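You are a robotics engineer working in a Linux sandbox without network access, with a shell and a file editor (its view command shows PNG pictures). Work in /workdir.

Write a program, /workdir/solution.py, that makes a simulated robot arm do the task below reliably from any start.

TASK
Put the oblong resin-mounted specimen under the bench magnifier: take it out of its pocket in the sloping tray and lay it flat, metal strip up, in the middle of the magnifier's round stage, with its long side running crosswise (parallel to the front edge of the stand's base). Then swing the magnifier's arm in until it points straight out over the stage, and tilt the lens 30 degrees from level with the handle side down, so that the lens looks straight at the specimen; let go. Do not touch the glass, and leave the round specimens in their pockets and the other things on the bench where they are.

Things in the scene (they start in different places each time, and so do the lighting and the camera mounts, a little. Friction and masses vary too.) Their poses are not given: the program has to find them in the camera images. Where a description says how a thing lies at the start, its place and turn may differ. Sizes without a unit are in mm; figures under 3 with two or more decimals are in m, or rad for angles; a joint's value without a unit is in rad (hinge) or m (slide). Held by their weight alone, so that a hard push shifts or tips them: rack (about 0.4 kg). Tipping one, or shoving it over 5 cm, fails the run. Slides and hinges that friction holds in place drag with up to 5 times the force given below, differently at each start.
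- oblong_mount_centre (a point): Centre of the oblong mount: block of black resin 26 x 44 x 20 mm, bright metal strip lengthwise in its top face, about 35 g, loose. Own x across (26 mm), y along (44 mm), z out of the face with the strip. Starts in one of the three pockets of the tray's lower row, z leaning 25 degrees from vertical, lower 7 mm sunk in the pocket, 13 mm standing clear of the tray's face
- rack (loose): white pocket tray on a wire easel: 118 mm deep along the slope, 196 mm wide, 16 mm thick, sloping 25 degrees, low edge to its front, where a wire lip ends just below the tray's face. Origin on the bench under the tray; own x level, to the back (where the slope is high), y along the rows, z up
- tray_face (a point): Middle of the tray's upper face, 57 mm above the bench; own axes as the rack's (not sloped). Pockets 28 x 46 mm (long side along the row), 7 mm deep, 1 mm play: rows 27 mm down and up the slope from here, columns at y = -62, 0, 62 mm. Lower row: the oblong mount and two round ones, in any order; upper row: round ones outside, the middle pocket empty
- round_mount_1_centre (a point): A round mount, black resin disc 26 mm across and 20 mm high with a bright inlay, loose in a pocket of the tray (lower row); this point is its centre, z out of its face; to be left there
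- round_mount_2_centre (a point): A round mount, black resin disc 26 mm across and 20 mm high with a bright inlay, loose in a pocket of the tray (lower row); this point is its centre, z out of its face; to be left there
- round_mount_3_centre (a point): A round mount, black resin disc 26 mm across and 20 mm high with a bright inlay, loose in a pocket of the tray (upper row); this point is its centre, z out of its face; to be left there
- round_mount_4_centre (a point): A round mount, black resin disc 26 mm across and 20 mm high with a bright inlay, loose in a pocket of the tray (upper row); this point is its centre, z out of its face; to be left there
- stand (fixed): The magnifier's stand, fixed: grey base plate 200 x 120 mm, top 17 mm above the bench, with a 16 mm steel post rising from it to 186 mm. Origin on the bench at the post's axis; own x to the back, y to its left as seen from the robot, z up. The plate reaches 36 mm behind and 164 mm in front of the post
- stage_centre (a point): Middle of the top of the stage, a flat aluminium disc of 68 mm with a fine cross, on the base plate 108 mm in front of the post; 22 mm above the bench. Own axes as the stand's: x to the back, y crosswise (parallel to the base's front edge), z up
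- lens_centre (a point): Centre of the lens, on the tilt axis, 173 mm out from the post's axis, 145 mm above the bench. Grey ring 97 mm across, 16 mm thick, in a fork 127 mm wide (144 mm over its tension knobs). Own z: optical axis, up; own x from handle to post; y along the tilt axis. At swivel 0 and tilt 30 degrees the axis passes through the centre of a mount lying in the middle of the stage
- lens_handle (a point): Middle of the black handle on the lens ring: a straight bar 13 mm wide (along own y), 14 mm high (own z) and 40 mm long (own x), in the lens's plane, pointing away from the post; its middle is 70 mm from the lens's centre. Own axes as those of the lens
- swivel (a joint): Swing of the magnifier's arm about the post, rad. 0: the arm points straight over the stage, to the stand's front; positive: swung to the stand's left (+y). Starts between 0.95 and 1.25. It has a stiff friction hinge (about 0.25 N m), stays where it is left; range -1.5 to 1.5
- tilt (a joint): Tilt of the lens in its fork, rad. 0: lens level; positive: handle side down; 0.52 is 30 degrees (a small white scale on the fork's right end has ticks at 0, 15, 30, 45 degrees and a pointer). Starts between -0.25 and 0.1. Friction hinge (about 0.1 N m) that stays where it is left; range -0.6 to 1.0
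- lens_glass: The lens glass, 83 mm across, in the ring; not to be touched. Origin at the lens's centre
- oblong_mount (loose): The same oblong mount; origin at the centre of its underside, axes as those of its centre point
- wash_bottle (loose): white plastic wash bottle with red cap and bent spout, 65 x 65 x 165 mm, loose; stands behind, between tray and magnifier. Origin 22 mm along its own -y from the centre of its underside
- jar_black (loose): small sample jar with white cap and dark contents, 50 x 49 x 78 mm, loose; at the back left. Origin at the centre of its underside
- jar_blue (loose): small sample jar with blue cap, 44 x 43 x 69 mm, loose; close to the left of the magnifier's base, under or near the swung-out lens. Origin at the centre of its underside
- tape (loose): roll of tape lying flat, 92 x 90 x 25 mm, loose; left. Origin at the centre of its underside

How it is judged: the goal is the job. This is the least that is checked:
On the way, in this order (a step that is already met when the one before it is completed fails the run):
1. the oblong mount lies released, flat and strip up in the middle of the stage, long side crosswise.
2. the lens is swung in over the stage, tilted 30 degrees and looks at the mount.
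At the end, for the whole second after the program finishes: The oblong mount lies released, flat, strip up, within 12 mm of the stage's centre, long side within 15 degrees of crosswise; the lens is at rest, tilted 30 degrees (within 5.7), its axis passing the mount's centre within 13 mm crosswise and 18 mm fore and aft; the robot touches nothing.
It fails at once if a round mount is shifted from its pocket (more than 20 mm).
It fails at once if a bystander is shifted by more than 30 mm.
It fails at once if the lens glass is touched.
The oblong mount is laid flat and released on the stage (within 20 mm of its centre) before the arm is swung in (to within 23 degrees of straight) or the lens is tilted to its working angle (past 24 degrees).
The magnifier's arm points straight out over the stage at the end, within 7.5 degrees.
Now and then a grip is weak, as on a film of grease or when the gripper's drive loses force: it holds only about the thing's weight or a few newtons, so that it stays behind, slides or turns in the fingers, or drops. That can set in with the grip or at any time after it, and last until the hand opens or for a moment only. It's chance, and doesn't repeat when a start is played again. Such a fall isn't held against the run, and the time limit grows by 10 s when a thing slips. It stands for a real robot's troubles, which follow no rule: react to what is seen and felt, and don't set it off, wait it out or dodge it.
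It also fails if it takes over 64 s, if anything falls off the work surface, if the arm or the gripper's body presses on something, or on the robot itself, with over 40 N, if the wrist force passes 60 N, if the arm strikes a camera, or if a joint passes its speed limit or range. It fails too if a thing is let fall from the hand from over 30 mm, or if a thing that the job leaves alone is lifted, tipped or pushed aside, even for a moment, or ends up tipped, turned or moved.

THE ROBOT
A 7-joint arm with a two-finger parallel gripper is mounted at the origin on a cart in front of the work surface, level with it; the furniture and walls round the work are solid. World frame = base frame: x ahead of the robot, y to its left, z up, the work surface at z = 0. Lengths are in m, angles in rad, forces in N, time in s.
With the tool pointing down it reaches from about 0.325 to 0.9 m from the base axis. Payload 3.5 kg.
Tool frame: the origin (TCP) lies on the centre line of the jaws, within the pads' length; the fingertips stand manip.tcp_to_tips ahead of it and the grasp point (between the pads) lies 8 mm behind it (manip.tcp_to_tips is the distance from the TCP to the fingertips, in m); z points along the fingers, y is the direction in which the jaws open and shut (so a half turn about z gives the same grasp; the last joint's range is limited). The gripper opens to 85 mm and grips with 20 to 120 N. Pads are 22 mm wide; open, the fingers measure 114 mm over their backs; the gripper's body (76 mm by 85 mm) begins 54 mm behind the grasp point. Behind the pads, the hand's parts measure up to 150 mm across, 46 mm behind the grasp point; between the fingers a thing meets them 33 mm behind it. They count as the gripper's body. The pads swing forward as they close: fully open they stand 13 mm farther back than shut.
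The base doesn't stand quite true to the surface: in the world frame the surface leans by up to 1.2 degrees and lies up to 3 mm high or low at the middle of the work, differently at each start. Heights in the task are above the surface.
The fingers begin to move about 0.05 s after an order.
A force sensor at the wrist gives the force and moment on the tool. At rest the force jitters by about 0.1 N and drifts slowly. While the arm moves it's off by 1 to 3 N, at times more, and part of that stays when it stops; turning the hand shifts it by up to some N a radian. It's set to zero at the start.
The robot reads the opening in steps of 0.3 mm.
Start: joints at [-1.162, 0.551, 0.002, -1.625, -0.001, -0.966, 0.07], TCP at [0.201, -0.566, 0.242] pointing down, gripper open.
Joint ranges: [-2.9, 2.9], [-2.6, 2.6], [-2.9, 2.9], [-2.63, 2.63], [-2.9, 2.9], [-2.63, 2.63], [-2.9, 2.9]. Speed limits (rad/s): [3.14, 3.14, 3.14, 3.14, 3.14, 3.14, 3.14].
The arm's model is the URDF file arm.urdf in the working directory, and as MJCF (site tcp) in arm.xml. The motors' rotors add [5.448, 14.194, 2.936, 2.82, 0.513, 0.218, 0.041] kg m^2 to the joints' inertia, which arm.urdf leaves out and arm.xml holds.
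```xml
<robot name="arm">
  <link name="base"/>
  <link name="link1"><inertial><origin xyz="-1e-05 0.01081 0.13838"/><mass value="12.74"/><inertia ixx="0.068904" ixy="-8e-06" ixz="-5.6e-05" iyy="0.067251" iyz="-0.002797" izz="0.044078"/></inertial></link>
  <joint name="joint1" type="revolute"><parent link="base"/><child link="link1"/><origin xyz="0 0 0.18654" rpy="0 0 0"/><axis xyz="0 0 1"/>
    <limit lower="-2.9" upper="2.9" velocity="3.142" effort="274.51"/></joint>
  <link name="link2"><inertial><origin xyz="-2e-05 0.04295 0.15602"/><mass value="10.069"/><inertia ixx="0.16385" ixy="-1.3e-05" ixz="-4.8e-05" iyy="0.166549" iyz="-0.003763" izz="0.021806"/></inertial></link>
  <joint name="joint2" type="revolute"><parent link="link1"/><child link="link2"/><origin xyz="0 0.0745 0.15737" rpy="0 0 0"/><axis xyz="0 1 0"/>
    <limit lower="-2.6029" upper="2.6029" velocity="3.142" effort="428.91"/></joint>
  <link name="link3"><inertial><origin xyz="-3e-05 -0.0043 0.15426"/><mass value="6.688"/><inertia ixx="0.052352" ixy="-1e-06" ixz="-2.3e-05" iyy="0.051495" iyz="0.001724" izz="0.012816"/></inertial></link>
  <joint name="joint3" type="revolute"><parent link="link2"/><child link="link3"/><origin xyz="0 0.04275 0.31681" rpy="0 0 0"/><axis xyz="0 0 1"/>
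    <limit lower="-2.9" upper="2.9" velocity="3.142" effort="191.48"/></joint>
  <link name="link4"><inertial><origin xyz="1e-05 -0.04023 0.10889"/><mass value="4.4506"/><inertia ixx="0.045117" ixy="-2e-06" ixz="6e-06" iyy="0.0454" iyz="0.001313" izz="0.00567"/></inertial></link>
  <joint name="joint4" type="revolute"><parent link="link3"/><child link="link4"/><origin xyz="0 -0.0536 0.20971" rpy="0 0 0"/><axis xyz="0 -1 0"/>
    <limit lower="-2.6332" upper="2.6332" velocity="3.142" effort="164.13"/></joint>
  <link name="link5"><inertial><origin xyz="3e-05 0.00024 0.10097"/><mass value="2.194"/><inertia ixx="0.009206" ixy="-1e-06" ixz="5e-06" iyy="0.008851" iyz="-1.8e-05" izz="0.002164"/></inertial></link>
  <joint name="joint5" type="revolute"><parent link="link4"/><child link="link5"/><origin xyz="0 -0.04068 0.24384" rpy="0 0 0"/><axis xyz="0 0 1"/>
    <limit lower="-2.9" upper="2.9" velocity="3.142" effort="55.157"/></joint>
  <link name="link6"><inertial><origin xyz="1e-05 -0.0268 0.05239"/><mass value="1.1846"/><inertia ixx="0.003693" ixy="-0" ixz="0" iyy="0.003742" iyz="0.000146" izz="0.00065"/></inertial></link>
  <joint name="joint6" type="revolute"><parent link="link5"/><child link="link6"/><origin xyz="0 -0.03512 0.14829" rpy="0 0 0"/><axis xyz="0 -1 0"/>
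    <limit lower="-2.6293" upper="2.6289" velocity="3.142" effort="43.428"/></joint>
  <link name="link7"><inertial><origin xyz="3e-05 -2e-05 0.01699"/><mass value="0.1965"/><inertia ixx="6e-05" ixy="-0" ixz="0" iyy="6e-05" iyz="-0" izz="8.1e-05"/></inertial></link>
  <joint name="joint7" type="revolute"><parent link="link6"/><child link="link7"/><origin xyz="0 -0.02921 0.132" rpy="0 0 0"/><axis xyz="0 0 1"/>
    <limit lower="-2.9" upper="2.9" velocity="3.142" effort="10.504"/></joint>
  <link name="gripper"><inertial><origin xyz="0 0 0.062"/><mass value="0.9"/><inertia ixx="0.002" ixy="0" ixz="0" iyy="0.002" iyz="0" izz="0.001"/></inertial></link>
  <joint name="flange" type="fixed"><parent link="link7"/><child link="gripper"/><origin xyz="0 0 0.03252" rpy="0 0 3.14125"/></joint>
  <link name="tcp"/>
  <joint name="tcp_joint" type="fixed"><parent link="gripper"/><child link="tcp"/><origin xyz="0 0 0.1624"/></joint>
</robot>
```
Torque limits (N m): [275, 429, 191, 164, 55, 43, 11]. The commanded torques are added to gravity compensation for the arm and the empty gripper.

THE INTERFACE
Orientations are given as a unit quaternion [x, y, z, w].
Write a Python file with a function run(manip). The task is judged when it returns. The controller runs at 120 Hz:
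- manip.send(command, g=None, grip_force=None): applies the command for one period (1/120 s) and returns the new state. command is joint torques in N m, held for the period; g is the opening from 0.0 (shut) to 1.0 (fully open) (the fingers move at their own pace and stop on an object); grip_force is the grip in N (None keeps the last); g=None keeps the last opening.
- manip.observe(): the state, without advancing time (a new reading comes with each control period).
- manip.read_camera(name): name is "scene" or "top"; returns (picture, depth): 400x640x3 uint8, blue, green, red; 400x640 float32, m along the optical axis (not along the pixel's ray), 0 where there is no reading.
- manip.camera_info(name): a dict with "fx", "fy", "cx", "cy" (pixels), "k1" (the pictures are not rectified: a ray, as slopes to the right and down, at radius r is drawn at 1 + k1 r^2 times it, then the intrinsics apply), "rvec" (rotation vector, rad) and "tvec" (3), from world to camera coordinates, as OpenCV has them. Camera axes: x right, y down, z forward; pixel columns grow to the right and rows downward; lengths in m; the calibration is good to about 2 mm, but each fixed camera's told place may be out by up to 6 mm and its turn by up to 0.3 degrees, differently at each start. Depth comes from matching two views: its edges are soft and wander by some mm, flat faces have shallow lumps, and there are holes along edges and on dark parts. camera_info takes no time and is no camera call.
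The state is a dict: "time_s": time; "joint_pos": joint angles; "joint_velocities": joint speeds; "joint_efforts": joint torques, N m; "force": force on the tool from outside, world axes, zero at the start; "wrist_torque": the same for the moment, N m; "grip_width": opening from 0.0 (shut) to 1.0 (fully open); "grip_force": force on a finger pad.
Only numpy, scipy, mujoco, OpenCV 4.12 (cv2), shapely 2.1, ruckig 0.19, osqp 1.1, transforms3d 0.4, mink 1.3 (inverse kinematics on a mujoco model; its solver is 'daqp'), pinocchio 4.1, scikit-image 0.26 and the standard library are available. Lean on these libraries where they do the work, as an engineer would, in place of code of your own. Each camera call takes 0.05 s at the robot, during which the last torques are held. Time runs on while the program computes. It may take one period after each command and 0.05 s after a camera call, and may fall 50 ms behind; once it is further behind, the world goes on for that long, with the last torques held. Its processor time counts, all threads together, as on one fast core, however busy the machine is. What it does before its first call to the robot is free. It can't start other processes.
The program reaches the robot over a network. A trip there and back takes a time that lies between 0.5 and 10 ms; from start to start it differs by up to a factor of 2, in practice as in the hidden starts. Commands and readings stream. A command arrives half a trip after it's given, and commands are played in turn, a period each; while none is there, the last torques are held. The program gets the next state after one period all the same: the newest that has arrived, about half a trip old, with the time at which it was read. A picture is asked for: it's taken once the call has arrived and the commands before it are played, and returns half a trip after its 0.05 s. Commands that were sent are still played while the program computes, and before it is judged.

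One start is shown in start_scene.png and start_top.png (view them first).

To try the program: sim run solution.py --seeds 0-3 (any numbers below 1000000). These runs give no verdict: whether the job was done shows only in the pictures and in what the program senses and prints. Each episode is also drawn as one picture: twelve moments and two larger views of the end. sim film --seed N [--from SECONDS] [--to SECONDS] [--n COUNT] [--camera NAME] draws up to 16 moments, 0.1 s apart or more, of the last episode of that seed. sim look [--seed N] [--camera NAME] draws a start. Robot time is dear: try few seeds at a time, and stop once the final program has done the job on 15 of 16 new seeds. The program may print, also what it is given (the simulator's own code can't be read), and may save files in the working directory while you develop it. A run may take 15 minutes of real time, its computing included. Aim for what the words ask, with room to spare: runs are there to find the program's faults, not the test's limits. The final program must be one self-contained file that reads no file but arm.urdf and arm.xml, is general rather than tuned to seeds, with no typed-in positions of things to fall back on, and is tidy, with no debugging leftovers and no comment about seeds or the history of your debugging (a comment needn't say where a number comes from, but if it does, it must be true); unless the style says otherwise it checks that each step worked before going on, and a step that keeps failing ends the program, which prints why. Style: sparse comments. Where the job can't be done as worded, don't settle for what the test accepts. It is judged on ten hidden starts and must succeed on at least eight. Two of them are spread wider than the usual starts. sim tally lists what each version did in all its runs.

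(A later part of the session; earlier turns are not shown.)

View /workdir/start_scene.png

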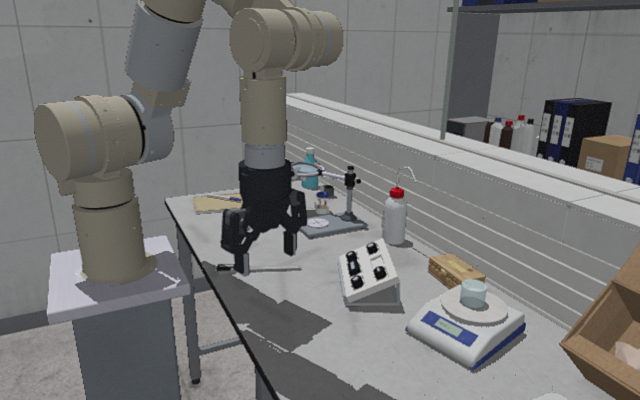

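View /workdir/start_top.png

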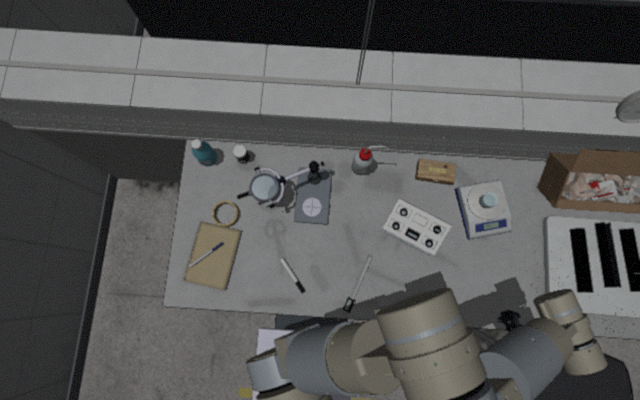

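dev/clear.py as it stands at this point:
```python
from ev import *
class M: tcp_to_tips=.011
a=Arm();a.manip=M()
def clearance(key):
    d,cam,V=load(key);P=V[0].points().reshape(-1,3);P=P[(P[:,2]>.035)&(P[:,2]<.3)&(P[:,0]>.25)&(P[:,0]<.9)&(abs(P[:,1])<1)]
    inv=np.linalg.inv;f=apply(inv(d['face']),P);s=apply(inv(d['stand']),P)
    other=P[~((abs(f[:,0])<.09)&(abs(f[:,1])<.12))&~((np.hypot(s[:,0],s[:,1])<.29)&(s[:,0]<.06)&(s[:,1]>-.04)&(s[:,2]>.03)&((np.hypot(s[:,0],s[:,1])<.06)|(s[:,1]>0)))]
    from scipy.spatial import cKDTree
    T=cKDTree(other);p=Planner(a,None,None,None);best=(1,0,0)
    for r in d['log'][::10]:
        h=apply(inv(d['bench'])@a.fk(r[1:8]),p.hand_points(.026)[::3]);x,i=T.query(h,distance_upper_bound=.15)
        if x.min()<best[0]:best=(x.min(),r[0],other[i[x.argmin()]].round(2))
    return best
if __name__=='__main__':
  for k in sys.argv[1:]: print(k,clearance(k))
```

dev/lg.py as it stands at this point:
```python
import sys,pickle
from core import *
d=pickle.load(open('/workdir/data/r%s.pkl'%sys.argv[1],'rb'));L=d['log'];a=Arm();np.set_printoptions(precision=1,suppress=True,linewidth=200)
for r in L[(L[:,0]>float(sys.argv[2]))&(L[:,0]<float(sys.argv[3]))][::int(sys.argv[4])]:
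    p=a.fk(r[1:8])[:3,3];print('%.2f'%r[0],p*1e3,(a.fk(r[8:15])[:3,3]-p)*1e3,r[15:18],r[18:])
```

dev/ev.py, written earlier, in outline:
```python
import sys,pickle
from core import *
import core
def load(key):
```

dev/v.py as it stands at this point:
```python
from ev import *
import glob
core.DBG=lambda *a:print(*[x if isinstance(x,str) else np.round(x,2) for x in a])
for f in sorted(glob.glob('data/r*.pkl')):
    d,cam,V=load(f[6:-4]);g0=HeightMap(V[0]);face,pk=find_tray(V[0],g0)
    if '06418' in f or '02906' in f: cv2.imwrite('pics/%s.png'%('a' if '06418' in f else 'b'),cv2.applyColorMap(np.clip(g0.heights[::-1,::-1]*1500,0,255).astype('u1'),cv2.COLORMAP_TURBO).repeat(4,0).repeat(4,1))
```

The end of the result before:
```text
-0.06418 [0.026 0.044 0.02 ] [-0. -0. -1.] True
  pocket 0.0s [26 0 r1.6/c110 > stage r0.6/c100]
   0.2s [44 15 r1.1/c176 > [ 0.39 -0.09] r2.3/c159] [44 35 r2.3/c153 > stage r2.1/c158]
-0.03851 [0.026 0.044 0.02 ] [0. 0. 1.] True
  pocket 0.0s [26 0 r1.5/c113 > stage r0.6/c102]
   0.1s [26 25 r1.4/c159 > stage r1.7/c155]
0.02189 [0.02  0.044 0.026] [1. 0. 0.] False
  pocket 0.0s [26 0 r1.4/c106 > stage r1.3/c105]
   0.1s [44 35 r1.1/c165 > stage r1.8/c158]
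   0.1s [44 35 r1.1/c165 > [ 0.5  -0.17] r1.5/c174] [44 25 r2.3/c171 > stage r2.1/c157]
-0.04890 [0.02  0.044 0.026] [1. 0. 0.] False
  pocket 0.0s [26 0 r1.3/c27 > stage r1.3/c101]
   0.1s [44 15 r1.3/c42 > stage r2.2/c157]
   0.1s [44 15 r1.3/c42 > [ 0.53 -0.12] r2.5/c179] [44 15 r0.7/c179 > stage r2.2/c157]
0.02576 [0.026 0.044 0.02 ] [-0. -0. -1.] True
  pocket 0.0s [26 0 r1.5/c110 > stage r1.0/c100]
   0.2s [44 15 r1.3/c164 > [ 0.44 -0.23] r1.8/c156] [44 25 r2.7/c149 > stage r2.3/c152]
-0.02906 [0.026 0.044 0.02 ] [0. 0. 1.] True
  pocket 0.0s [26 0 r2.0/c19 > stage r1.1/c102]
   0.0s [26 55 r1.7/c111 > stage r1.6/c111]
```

```bash
cd /workdir; mkdir -p old; mv data/r*.pkl old/; sim run dev/full.py --seeds 12-17 > log1.txt; grep -vE "ridge|cands| mount \[| to True|release|drawn|printed|Mount laid|Lens at" log1.txt; K=$(grep key log1.txt | awk '{print $2}'); python dev/ev.py $K; python dev/clear.py $K
```

View /workdir/pics/a.png

```text
seed 12: ran (46.0 s, 0.49 s of it while the program computed)
  peaks (forces smoothed over 0.04 s; joint_speed as a share of its limit): {'wrist_N': 31.8, 'joint_speed': 0.48}
    1.5 tray 8.970000267028809 [0.35, 0.85, 0.35] [0.78, 0.84, 0.8, 0.78, 0.66] [-0.1, 0.4, -0.1, -0.1, -0.1]
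    1.5 stand 0.25 0.19 [0.11, -0.31] [-0.5, 0.03]
    1.5 lens 0.99 [3.56, -3.36] 0.0 0.3
    4.0 hand [-0.62, 3.55, -0.03] 0.43
    4.0 grasp [44.0, 26.0, 20.0] [0.0, 0.0, 1.0] 0.0 [-0.26, 0.41, -0.12, -2.38, 0.09, 0.1, 1.61]
    9.3 tray touch 1.63
    10.3 grip 24.52 45.59 [-0.34, -0.61, 1.93]
    11.0 weak 25.48 15.55
    15.4 laid [-139.38, -310.28, 26.05] -23.43
    The mount is not in place; fetching it.
    15.4 grasp [44.0, 26.0, 20.0] [0.0, 0.0, 1.0] 0.0 [-0.26, 0.41, -0.12, -2.39, 0.09, 0.1, 1.59]
    20.1 grip 27.71 41.24 [-0.18, -0.26, -1.1]
    24.9 place touch 0.26 27.71 41.6
    28.2 laid [-0.4, -0.58, 10.0] -1.41
    33.0 handle 11.78 52.09 [-0.06, 0.35, -0.02]
    35.7 swung 11.78 52.67 [12.09, 1.76, 5.06] [-1.34, 1.08, 0.02]
    40.6 pressed [-2.82, 0.05, 1.57] [0.15, 0.03, 0.03]
    44.3 lens 0.0 [28.25, 2.11] 0.0 0.3
    key -0.03562
seed 13: ran (35.96 s, 0.38 s of it while the program computed)
  peaks (forces smoothed over 0.04 s; joint_speed as a share of its limit): {'wrist_N': 8.21, 'joint_speed': 0.47}
    1.5 tray 9.4399995803833 [0.67, 0.31, 0.29] [0.67, 0.66, 0.65, 0.65, 0.57] [0.3, -0.2, 0.3, -0.2, -0.2]
    1.5 stand 0.36 0.18 [0.48, -0.48] [-0.51, -0.99]
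    1.5 lens 1.1 [1.76, 2.35] -2.5 0.24
    4.0 hand [3.01, 1.94, 0.47] 0.35
    4.0 grasp [44.0, 26.0, 20.0] [0.0, 0.0, 1.0] 0.0 [0.2, 0.62, -0.46, -2.17, -0.12, -0.07, -0.76]
    9.3 tray touch 0.4
    10.5 grip 24.52 47.01 [0.02, 0.07, -0.56]
    15.1 place touch 0.87 24.52 48.47
    18.3 laid [0.93, -0.82, 10.0] 1.02
    23.0 handle 11.78 51.96 [-0.02, 1.02, -0.12]
    25.9 swung 11.78 52.57 [-4.39, 3.44, 4.68] [0.32, -0.05, 0.02]
    30.5 pressed [-2.21, 0.68, 1.64] [0.1, -0.16, -0.02]
    34.3 lens 0.0 [26.83, 0.91] -0.5 0.24
    key -0.00238
seed 14: ran (36.81 s, 0.42 s of it while the program computed)
  peaks (forces smoothed over 0.04 s; joint_speed as a share of its limit): {'wrist_N': 6.69, 'joint_speed': 0.48}
    1.5 tray 8.649999618530273 [0.36, 0.83, 0.37] [0.78, 0.83, 0.79, 0.75, 0.69] [-0.15, 0.6, -0.15, -0.15, -0.15]
    1.5 stand 0.32 0.21 [4.51, -1.84] [0.14, 1.57]
    1.5 lens 1.13 [-3.42, -1.6] 0.5 0.19
    4.0 hand [-1.13, 8.36, -0.03] 0.24
    5.2 hand [-1.87, 6.71, 0.11] 0.29
    5.2 grasp [44.0, 26.0, 20.0] [0.0, 0.0, 1.0] 0.0 [-0.35, 0.47, -0.09, -2.23, 0.05, -0.0, -1.54]
    10.5 tray touch 0.2
    11.8 grip 24.52 46.99 [-0.03, 0.01, -0.28]
    16.3 place touch 0.78 24.52 48.33
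    19.7 laid [0.91, -0.79, 10.0] 2.26
    24.4 handle 11.78 51.48 [-0.03, 0.43, -0.17]
    27.4 swung 11.78 51.48 [4.44, 3.69, -2.01] [0.41, 0.06, -0.02]
    32.5 pressed [-2.57, -1.58, 1.3] [-0.43, -0.14, 0.11]
    35.1 lens 0.0 [26.88, -0.77] -3.0 0.29
    key -0.01710
seed 15: ran (35.61 s, 0.41 s of it while the program computed)
  peaks (forces smoothed over 0.04 s; joint_speed as a share of its limit): {'wrist_N': 8.73, 'joint_speed': 0.47}
    1.5 tray 8.970000267028809 [0.28, 0.6, 0.26] [0.6, 0.6, 0.56, 0.6, 0.5] [-0.13, 0.5, -0.37, -0.13, 0.13]
    1.5 stand 0.27 0.23 [4.48, -1.96] [-0.53, 0.47]
    1.5 lens 1.09 [5.52, -0.93] 1.0 0.22
    4.0 hand [0.11, 2.78, 0.1] 0.36
    4.0 grasp [44.0, 26.0, 20.0] [0.0, 0.0, 1.0] 0.0 [-0.24, 0.61, -0.18, -1.97, -0.06, -0.16, -1.19]
    9.4 tray touch -2.4
    10.6 grip 24.52 46.04 [0.02, 0.32, -0.9]
    15.3 place touch 2.31 24.21 48.8
    18.5 laid [-1.33, 1.56, 10.0] -1.91
    23.2 handle 11.78 51.95 [-0.02, -1.5, -0.17]
    26.1 swung 11.78 52.87 [3.63, 3.0, 6.42] [0.28, -0.17, 0.02]
    31.1 pressed [-3.18, -2.46, 2.93] [-0.42, -0.36, 0.07]
    33.9 lens 0.0 [28.23, 0.84] -1.5 0.25
    key -0.04462
seed 16: ran (34.09 s, 0.44 s of it while the program computed)
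  peaks (forces smoothed over 0.04 s; joint_speed as a share of its limit): {'wrist_N': 8.13, 'joint_speed': 0.48}
    1.5 tray 10.239999771118164 [0.31, 0.8, 0.33] [0.77, 0.8, 0.74, 0.77, 0.65] [-0.05, 0.2, -0.05, -0.05, -0.05]
    1.5 stand 0.28 0.24 [-2.32, -0.0] [-1.5, -0.0]
    1.5 lens 1.1 [-9.69, -3.24] 1.5 0.25
    3.9 hand [-3.66, -4.47, -0.7] 0.48
    3.9 grasp [44.0, 26.0, 20.0] [0.0, 0.0, 1.0] 0.0 [-0.87, 0.49, 0.38, -2.01, 0.27, -0.34, 0.63]
    8.3 tray touch 2.24
    9.5 grip 24.52 46.07 [-0.06, 0.18, -0.66]
    13.9 place touch 3.83 24.52 47.04
    17.1 laid [0.75, -0.46, 10.0] -0.04
    21.8 handle 12.1 52.03 [-0.0, -1.55, -0.23]
    24.8 swung 12.1 51.48 [-4.48, 5.23, -4.46] [-0.34, 0.04, 0.01]
    29.6 pressed [-2.07, -0.06, 2.66] [-0.75, 0.02, 0.14]
    32.4 lens 0.0 [29.96, -0.46] 0.0 0.22
    key -0.03625
seed 17: ran (37.19 s, 0.49 s of it while the program computed)
  peaks (forces smoothed over 0.04 s; joint_speed as a share of its limit): {'wrist_N': 10.67, 'joint_speed': 0.47}
    1.5 tray 9.829999923706055 [0.26, 0.28, 0.6] [0.62, 0.62, 0.6, 0.62, 0.56] [0.08, -0.3, 0.32, 0.07, -0.17]
    1.5 stand 0.27 0.17 [-3.49, -5.04] [-1.43, -1.56]
    1.5 lens 1.19 [-9.38, -2.28] 2.0 0.3
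    4.0 hand [-4.92, 2.61, -0.7] 0.46
    4.0 grasp [44.0, 26.0, 20.0] [0.0, 0.0, 1.0] 0.0 [-0.54, 0.4, 0.17, -2.26, 0.15, -0.05, 1.28]
    9.1 tray touch 0.49
    10.4 grip 24.52 46.35 [-0.04, -0.0, -0.74]
    15.1 place touch 1.58 24.52 48.41
    18.2 laid [-0.14, 0.01, 10.0] -1.77
    22.9 handle 11.78 51.37 [-0.02, 0.31, -0.08]
    26.1 swung 11.78 51.21 [10.02, 2.34, -2.8] [-1.06, 0.49, 0.07]
    32.8 pressed [-1.38, 0.21, 0.63] [-0.05, -0.34, 0.09]
    35.5 lens 0.01 [25.72, -3.14] 0.5 0.26
    key -0.00694
6 run
-0.03562 scene tilt 28.5 0.3 top [ 0.1 28.3]
-0.00238 scene tilt 28.75 0.76 top [ 0.1 26.8]
-0.01710 scene tilt 28.5 0.66 top [ 0.2 26.9]
-0.04462 scene tilt 28.0 0.75 top [ 0.3 28.2]
-0.03625 scene tilt 29.25 0.72 top [ 0. 30.]
-0.00694 scene tilt 28.25 0.74 top [ 0.3 25.7]
-0.03562 (np.float64(0.1107724788190979), np.float64(25.0), array([0.75, 0.05, 0.04]))
-0.00238 (np.float64(0.10912092502532204), np.float64(15.125), array([ 0.76, -0.02,  0.05]))
-0.01710 (np.float64(0.10386895655838721), np.float64(16.45), array([ 0.65, -0.09,  0.04]))
-0.04462 (np.float64(0.10037596145405936), np.float64(9.475), array([ 0.66, -0.2 ,  0.1 ]))
-0.03625 (np.float64(0.1039018781976833), np.float64(14.125), array([ 0.69, -0.07,  0.04]))
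-0.00694 (np.float64(0.09381605763961329), np.float64(14.65), array([ 0.67, -0.16,  0.1 ]))
```

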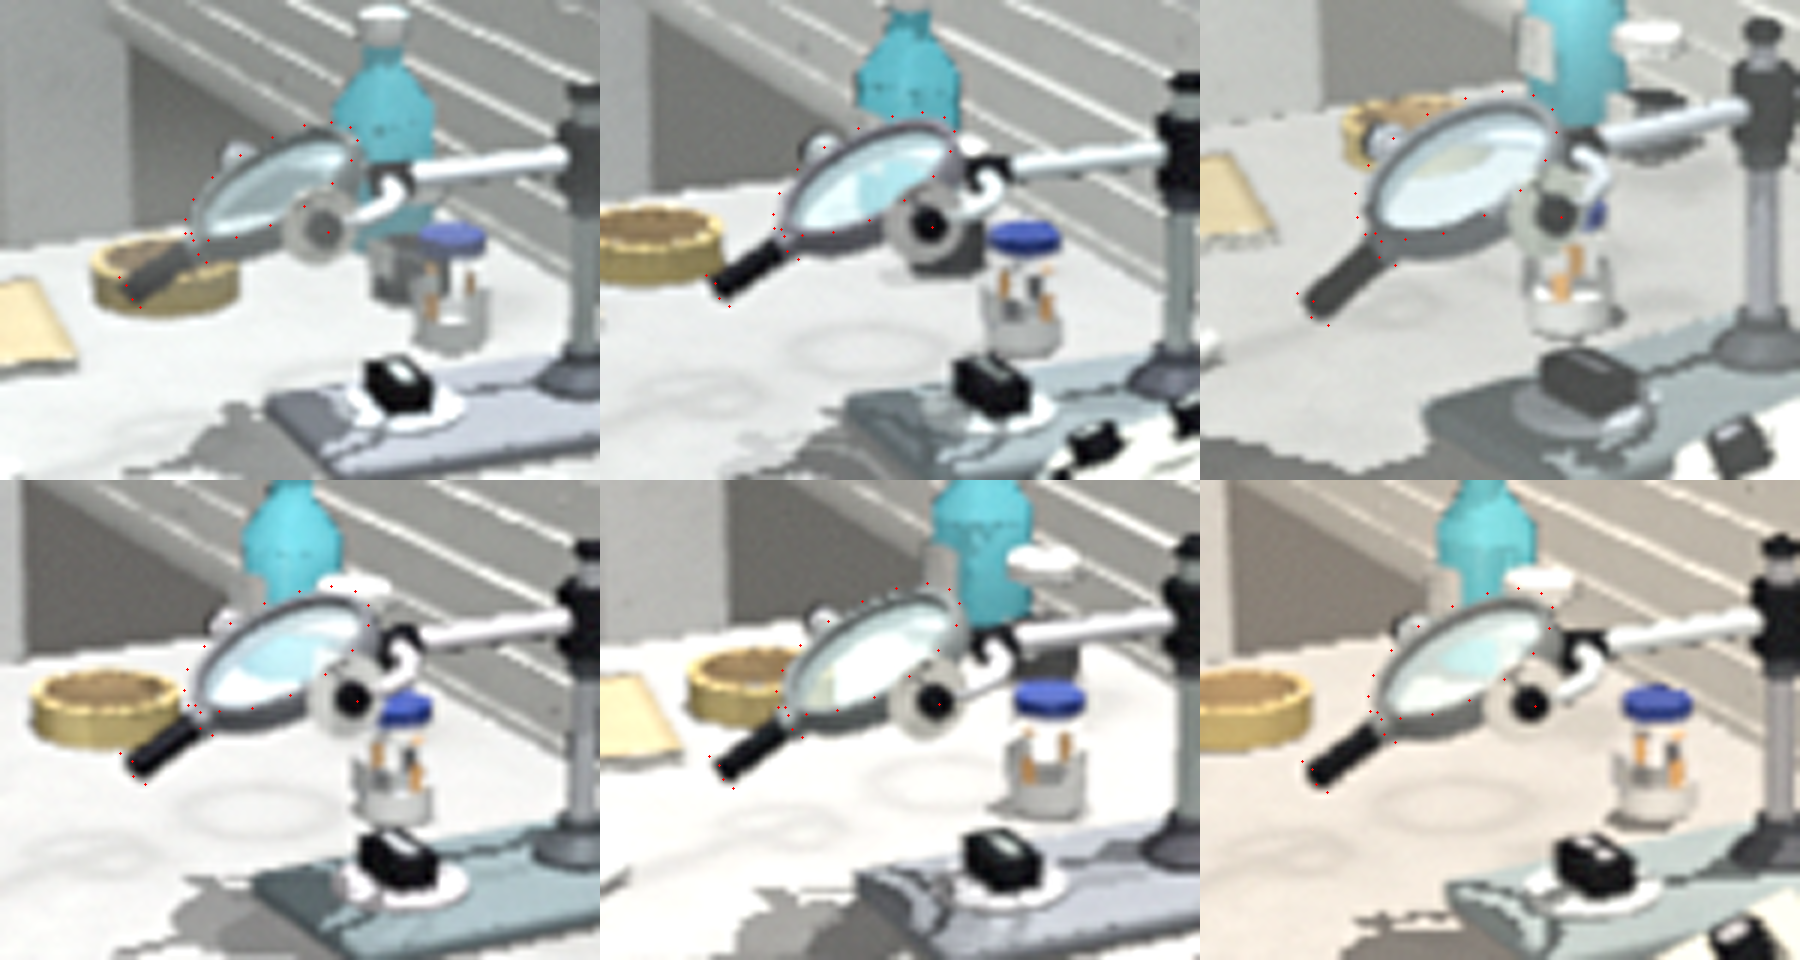

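```bash
cd /workdir; python dev/lg.py -0.03562 8.9 12.3 6; echo; python dev/lg.py -0.03562 18.8 21.2 12;  python - <<'E'
import pickle,numpy as np
np.set_printoptions(precision=2,suppress=True,linewidth=200)
L=pickle.load(open('data/r-0.00694.pkl','rb'))['log']
for r in L[(L[:,0]>21)][::50]: print(r[:8])
E
cat > dev/v.py <<'E'
from ev import *
r=[]
d,cam,V=load('-0.01710')
for v in V[1:3]: r.append(v.colour[180:280,270:400])
d,cam,V=load('-0.03562');u=cam.project(d['pocketed'][0][:3,3]).astype(int)
for v in (V[0],V[2],V[3]): r.append(v.colour[u[1]-50:u[1]+50,u[0]-65:u[0]+65])
r.append(r[0]*0)
cv2.imwrite('pics/a.png',cv2.resize(np.clip(np.vstack([np.hstack(r[:3]),np.hstack(r[3:])])*1.5,0,255).astype('u1'),None,fx=5,fy=5,interpolation=cv2.INTER_CUBIC))
core.DBG=lambda *a:print(*[x if isinstance(x,str) else np.round(x,2) for x in a])
for v in(V[0],): f=find_tray(v,HeightMap(v))[0];print(f[:3,3],heading(f))
E
python dev/v.py
```

View /workdir/pics/a.png

```text
8.91 [ 426.1 -223.9   57.8] [0.  0.  0.1] [-0.3  0.3  0.1] [38.9  0.  39. ]
8.96 [ 426.4 -224.    57.5] [-0.1  0.   0. ] [-0.2  0.1  0.1] [38.9  0.  39. ]
9.01 [ 426.6 -224.    57. ] [-0.1 -0.   0.1] [-0.1  0.1  0. ] [38.9  0.  39. ]
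9.06 [ 426.6 -224.1   56.6] [-0.   0.   0.1] [0.1 0.5 0.3] [38.9  0.  39. ]
9.11 [ 426.8 -224.2   56.2] [-0.   0.   0.1] [0.  0.2 0.1] [38.9  0.  39. ]
9.16 [ 427.  -224.3   55.8] [-0.1 -0.   0. ] [ 0.1  0.3 -0.1] [38.9  0.  39. ]
9.21 [ 427.2 -224.4   55.4] [-0.  -0.   0.1] [-0.1  0.3  0.3] [38.9  0.  39. ]
9.26 [ 427.3 -224.5   55. ] [0.  0.  0.1] [0.  0.2 0. ] [38.9  0.  39. ]
9.31 [ 427.4 -224.6   54.7] [0. 0. 0.] [-2.3  3.7 11. ] [38.9  5.8 39. ]
9.36 [ 427.4 -224.5   54.8] [-0.  0. -0.] [-1.4  1.4  3.7] [38.9  1.9 39. ]
9.41 [ 427.4 -224.6   54.8] [-0.1  0.1  0.1] [-1.3  0.8  0.2] [38.9  0.4 39. ]
9.46 [ 428.2 -224.9   55.7] [-0.7  0.3 -0.7] [ 0.5 -0.1  1. ] [38.9  0.  39. ]
9.51 [ 427.9 -224.7   55.2] [-0.4  0.1 -0.3] [-0.1  0.4  0.1] [38.9  0.  39. ]
9.56 [ 427.7 -224.6   54.9] [-0.2  0.   0. ] [-0.6  3.   6.8] [38.9  3.5 39. ]
9.61 [ 427.7 -224.6   55. ] [-0.2  0.  -0.1] [-0.1  0.8  0.9] [38.9  0.3  0. ]
9.66 [ 427.1 -224.5   54.7] [ 0.4 -0.1  0.2] [-2.   1.5  0.8] [34.4  0.9  0. ]
9.71 [ 428.5 -225.4   55.8] [-1.   0.8 -0.8] [-3.2  3.8 22.5] [27.7 17.3  0. ]
9.76 [ 429.3 -225.9   56.4] [-1.8  1.3 -1.5] [-3.   2.4 20.1] [25.2 27.1  0. ]
9.81 [ 429.3 -225.9   56.4] [-1.8  1.3 -1.4] [-4.2  4.7 25.1] [25.2 28.6  0. ]
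9.86 [ 429.3 -225.9   56.4] [-1.8  1.3 -1.4] [-8.   9.4 40.2] [24.8 50.6  0. ]
9.91 [ 429.3 -225.9   56.4] [-1.6  1.2 -0.7] [-5.5  6.1 31. ] [24.8 47.8  0. ]
9.96 [ 429.3 -225.9   56.5] [-1.4  1.   0.1] [-2.4  2.1 19.5] [24.8 44.6  0. ]
10.01 [ 429.3 -225.7   56.6] [-1.1  0.7  0.5] [ 1.4 -2.3  4.1] [24.8 43.8  0. ]
10.06 [ 428.6 -224.9   56.7] [ 0.  -0.3  0.2] [ 1.1 -1.   0.6] [24.5 44.2  0. ]
10.11 [ 428.2 -224.5   56.6] [ 0.6 -0.8 -0.1] [-0.9  1.   5. ] [24.8 44.9  0. ]
10.16 [ 428.2 -224.5   56.6] [ 0.4 -0.7  0.5] [-2.4  3.6 10.7] [24.8 46.5  0. ]
10.21 [ 428.2 -224.5   56.6] [ 0.2 -0.6  0.9] [-1.3  1.3  5.2] [24.8 45.2  0. ]
10.26 [ 428.2 -224.5   56.8] [ 0.4 -0.7  0.5] [ 0.3  0.3 -0.5] [24.5 44.1  0. ]
10.31 [ 428.1 -224.4   56.8] [ 0.6 -0.8 -0.2] [ 0.4  0.2 -0.2] [24.5 44.2  0. ]
10.36 [ 428.2 -224.6   56.5] [ 0.7 -0.7 -0.2] [-2.5  3.8 11.4] [24.8 49.4  0. ]
10.41 [ 428.1 -224.8   56.4] [ 0.8 -0.6 -0.1] [-1.4  1.6  7.1] [25.5 24.1  0. ]
10.46 [ 428.  -225.1   56.4] [ 0.8 -0.2  0.1] [-3.2  3.4 12.9] [25.5 18.6  0. ]
10.51 [ 428.1 -225.1   56.8] [0.3 0.1 0.6] [ 0.3  0.  -1.4] [25.5 10.3  0. ]
10.56 [ 427.4 -224.6   59.3] [-0.1  0.2  0.3] [ 0.6  0.1 -1. ] [25.5 10.3  0. ]
10.61 [ 426.  -223.8   63.5] [-0.4  0.2 -0.7] [-0.4  0.2 -0.1] [25.5 10.3  0. ]
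10.66 [ 424.4 -222.8   67.2] [-0.4  0.1 -0.9] [0.1 0.4 0.1] [25.5 12.   0. ]
10.71 [ 422.2 -221.8   70.3] [ 0.   0.1 -0.5] [-0.6 -0.2 -0.5] [25.5 15.1  0. ]
10.76 [ 420.2 -220.8   73.8] [ 0.3  0.  -0.5] [ 0.1 -0.7 -0.4] [25.5 15.6  0. ]
10.81 [ 418.7 -219.8   77.4] [ 0.1 -0.1 -0.6] [ 0.3  0.1 -0. ] [25.5 15.6  0. ]
10.86 [ 417.4 -219.    80.2] [-0.  -0.1 -0.6] [-0.1  0.6  0.4] [25.5 15.6  0. ]
10.91 [ 416.6 -218.7   81.4] [-0.  -0.1 -0.2] [-0.4  0.4  0. ] [25.5 15.6  0. ]
10.96 [ 416.3 -218.6   81.4] [ 0.1 -0.   0.3] [-0.2  0.4 -0.4] [25.5 15.6  0. ]
11.01 [ 416.2 -218.6   81.4] [0.2 0.  0.3] [ 0.   0.1 -0.6] [25.5 15.6  0. ]
11.06 [ 416.3 -218.6   81.6] [ 0. -0.  0.] [ 0.1  0.1 -0.3] [25.5 15.6  0. ]
11.11 [ 416.2 -218.6   81.4] [ 0.2 -0.1 -0.1] [ 0.4 -0.  -0. ] [25.5 15.6  0. ]
11.16 [ 415.7 -218.4   79.8] [ 1.4 -0.5  0.4] [-0.1  0.2 -0.5] [25.5 15.6  0. ]
11.21 [ 415.8 -218.9   77.6] [ 2.  -0.5  0.9] [ 0.1 -0.1 -0.9] [25.5 15.6  0. ]
11.26 [ 416.8 -219.7   75.9] [ 1.8 -0.1  0.7] [-0.3 -0.  -0.4] [25.5 15.6  0. ]
11.31 [ 418.2 -220.2   74.4] [1.1 0.  0.4] [-0.3  0.6 -0.6] [25.5 15.6  0. ]
11.36 [ 419.6 -220.7   72.7] [0.6 0.  0.3] [-0.3  0.7 -0.7] [25.5 15.6  0. ]
11.41 [ 420.7 -221.1   70.9] [0.3 0.1 0.3] [-0.4  0.6 -0.6] [25.5 15.6  0. ]
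11.46 [ 421.7 -221.6   69.2] [0.1 0.1 0.3] [-0.4  0.2 -0.4] [25.5 15.6  0. ]
11.51 [ 422.6 -222.    67.4] [-0.1  0.1  0.3] [-0.1 -0.  -0.3] [25.5 15.6  0. ]
11.56 [ 423.5 -222.4   65.6] [-0.2  0.   0.3] [-0.1  0.3  0. ] [25.5 15.6  0. ]
11.61 [ 424.3 -222.7   63.8] [-0.2 -0.   0.3] [-0.3  0.5  0.1] [25.5 15.6  0. ]
11.66 [ 425.2 -223.2   62.1] [-0.3 -0.   0.3] [-0.1  0.6  1.9] [25.5 15.9  0. ]
11.71 [ 425.9 -223.7   60.4] [-0.2  0.1  0.2] [-6.7  7.  21. ] [24.8 49.7  0. ]
11.76 [ 426.4 -224.3   60.3] [-0.6  0.6  0. ] [-3.3  2.6 10.1] [24.8 47.5 39. ]
11.81 [ 427.  -224.1   60.6] [-1.1  0.4 -0.2] [0.1 0.6 0.1] [30.6  0.  39. ]
11.86 [ 427.  -224.1   60.6] [-1.1  0.4 -0.2] [-0.1  0.5 -0.1] [37.6  0.  39. ]
11.91 [ 426.9 -224.2   60.8] [-1.   0.5 -0.4] [-0.2  0.5  0.1] [38.9  0.  39. ]
11.96 [ 427.1 -224.2   60.9] [-1.2  0.5 -0.5] [0.  0.4 0.2] [38.9  0.  39. ]
12.01 [ 426.9 -224.1   60.8] [-1.   0.4 -0.4] [0.1 0.1 0.2] [38.9  0.  39. ]
12.06 [ 426.5 -224.    60.6] [-0.7  0.3 -0.3] [0.1 0.1 0.2] [38.9  0.  39. ]
12.11 [ 426.2 -223.7   60.7] [-0.4  0.1 -0.1] [ 0.2  0.3 -0.3] [38.9  0.  39. ]
12.16 [ 425.4 -223.2   61.8] [-0.1 -0.1 -0.1] [ 0.6 -0.1 -0.6] [38.9  0.  39. ]
12.21 [ 424.2 -222.2   64.7] [-0.1 -0.5 -0.4] [-0.5  0.3 -0.9] [38.9  0.  39. ]
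12.26 [ 422.5 -221.1   69. ] [-0.2 -0.7 -0.8] [-0.2  0.   0.6] [38.9  0.  39. ]

18.81 [ 420.6 -221.    70.4] [0.  0.1 0.3] [-0.2  0.4  0.4] [38.9  0.  39. ]
18.91 [ 422.3 -221.7   66.8] [-0.2  0.   0.3] [-0.3  0.2  0.2] [38.9  0.  39. ]
19.01 [ 423.7 -222.6   63.1] [-0.1  0.1  0.3] [0.1 0.4 0.2] [38.9  0.  39. ]
19.11 [ 425.3 -223.4   59.5] [-0.1  0.1  0.3] [-0.3  0.2  0.6] [38.9  0.  39. ]
19.21 [ 425.9 -223.8   57.6] [0.1 0.  0.1] [ 0.   0.5 -0.2] [38.9  0.  39. ]
19.31 [ 426.1 -223.8   57.8] [-0.1  0.  -0.2] [0.1 0.5 0.3] [38.9  0.  39. ]
19.41 [ 426.  -223.8   57.6] [0.  0.1 0. ] [0.1 0.5 0.3] [38.9  0.   0. ]
19.51 [ 426.1 -223.8   57.6] [-0.1  0.1 -0. ] [0.5 0.3 0.7] [30.6  0.2  0. ]
19.61 [ 426.1 -223.9   57.7] [-0.1  0.1 -0.1] [-0.8  1.1  3.1] [29.  18.8  0. ]
19.71 [ 426.1 -223.9   57.9] [-0.4  0.3  0.6] [-1.4  1.1  2.6] [27.7 41.4  0. ]
19.81 [ 427.  -224.1   59.2] [-1.3  0.5 -0.5] [ 0.2  0.  -0.2] [27.7 41.2  0. ]
19.91 [ 426.6 -224.    59. ] [-0.9  0.4 -0.4] [ 0.1  0.2 -0.5] [27.7 41.2  0. ]
20.01 [ 426.1 -223.8   58.9] [-0.4  0.2 -0.2] [ 0.1  0.4 -0.4] [27.7 41.2  0. ]
20.11 [ 425.9 -223.5   58.7] [-0.2 -0.1 -0.1] [-0.3  0.4 -0.2] [27.7 41.2  0. ]
20.21 [ 425.7 -223.4   58.7] [-0.1 -0.2  0. ] [ 0.2  0.  -0.4] [27.7 41.2  0. ]
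20.31 [ 424.4 -222.4   61.6] [ 0.  -0.5 -0.2] [-0.1  0.3 -0.5] [27.7 41.2  0. ]
20.41 [ 421.7 -221.1   69.1] [ 0.  -0.3 -0.8] [-0.   0.3 -0.1] [27.7 41.2  0. ]
20.51 [ 418.3 -219.8   76. ] [ 0.3 -0.1 -0.5] [ 0.4  0.8 -0.1] [27.7 41.2  0. ]
20.61 [ 416.1 -218.5   82. ] [ 0.1  0.  -0.5] [-0.2  0.3  0.3] [27.7 41.3  0. ]
20.71 [ 415.3 -218.3   82.7] [0.3 0.1 0.3] [-0.2  0.3 -0.7] [27.7 41.2  0. ]
20.81 [ 415.4 -218.3   83. ] [0.1 0.1 0. ] [ 0.   0.2 -0.6] [27.7 41.2  0. ]
20.91 [ 415.  -218.2   85.3] [ 0.6 -0.  -0.2] [-0.2  0.8 -1.3] [27.7 41.2  0. ]
21.01 [ 415.2 -218.1   94.4] [ 0.4 -0.1 -1.1] [ 0.6  0.9 -0.5] [27.7 41.2  0. ]
21.11 [ 415.5 -218.2  107.1] [ 0.1 -0.  -1.2] [-0.5  0.6  0.6] [27.7 41.3  0. ]
[21.01  0.31  0.62  0.09 -1.62 -0.05 -0.9  -1.53]
[21.43  0.31  0.63  0.09 -1.63 -0.05 -0.87 -1.53]
[21.84  0.31  0.66  0.09 -1.65 -0.05 -0.82 -1.53]
[22.26  0.31  0.66  0.09 -1.65 -0.05 -0.82 -1.53]
[22.68  0.31  0.66  0.09 -1.65 -0.05 -0.82 -1.53]
[23.09  0.31  0.66  0.09 -1.65 -0.05 -0.82 -1.53]
[23.51  0.29  0.6   0.11 -1.78 -0.07 -0.75 -1.69]
[23.93  0.23  0.53  0.14 -1.92 -0.09 -0.68 -1.9 ]
[24.34  0.15  0.47  0.18 -2.05 -0.11 -0.62 -2.14]
[24.76  0.03  0.43  0.22 -2.14 -0.14 -0.57 -2.39]
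[25.18 -0.11  0.4   0.27 -2.21 -0.17 -0.55 -2.67]
[25.59 -0.29  0.38  0.38 -2.25 -0.24 -0.54 -2.86]
[26.01 -0.32  0.38  0.4  -2.26 -0.25 -0.54 -2.86]
[26.43 -0.32  0.38  0.4  -2.26 -0.25 -0.55 -2.86]
[26.84 -0.42  0.31  0.53 -2.25 -0.23 -0.63 -2.86]
[27.26 -0.47  0.27  0.59 -2.25 -0.22 -0.67 -2.86]
[27.68 -0.47  0.27  0.59 -2.25 -0.22 -0.67 -2.86]
[28.09 -0.42  0.28  0.53 -2.23 -0.19 -0.68 -2.54]
[28.51 -0.32  0.29  0.4  -2.19 -0.13 -0.69 -1.93]
[28.93 -0.22  0.32  0.27 -2.15 -0.08 -0.7  -1.31]
[29.34 -0.12  0.34  0.15 -2.11 -0.03 -0.7  -0.69]
[29.76 -0.03  0.37  0.03 -2.08  0.01 -0.68 -0.14]
[30.18 -0.01  0.38  0.01 -2.08  0.02 -0.68 -0.02]
[30.59 -0.01  0.4   0.01 -2.09  0.02 -0.65 -0.02]
[31.01 -0.01  0.41  0.   -2.11  0.03 -0.62 -0.02]
[31.43 -0.01  0.44  0.   -2.13  0.03 -0.58 -0.02]
[31.84 -0.01  0.46  0.   -2.14  0.03 -0.54 -0.02]
[32.26 -0.01  0.49  0.01 -2.14  0.03 -0.51 -0.02]
[32.67 -0.01  0.51  0.01 -2.14  0.03 -0.49 -0.02]
[33.09 -0.01  0.46  0.01 -2.12  0.03 -0.55 -0.02]
[33.51 -0.01  0.32  0.01 -2.04  0.02 -0.78 -0.01]
[33.92 -0.05  0.32  0.01 -2.03  0.02 -0.79 -0.01]
[34.34 -0.47  0.37 -0.01 -1.95  0.02 -0.83  0.01]
[34.76 -1.07  0.48 -0.01 -1.76  0.01 -0.91  0.05]
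[35.17 -1.4   0.56  0.   -1.63  0.   -0.96  0.07]
tray 8.97 [0.35 0.85 0.36] [0.78 0.84 0.8  0.78 0.66] [-0.1  0.4 -0.1 -0.1 -0.1]
[ 0.45296794 -0.23488392  0.057     ] -0.49091179616765523
```

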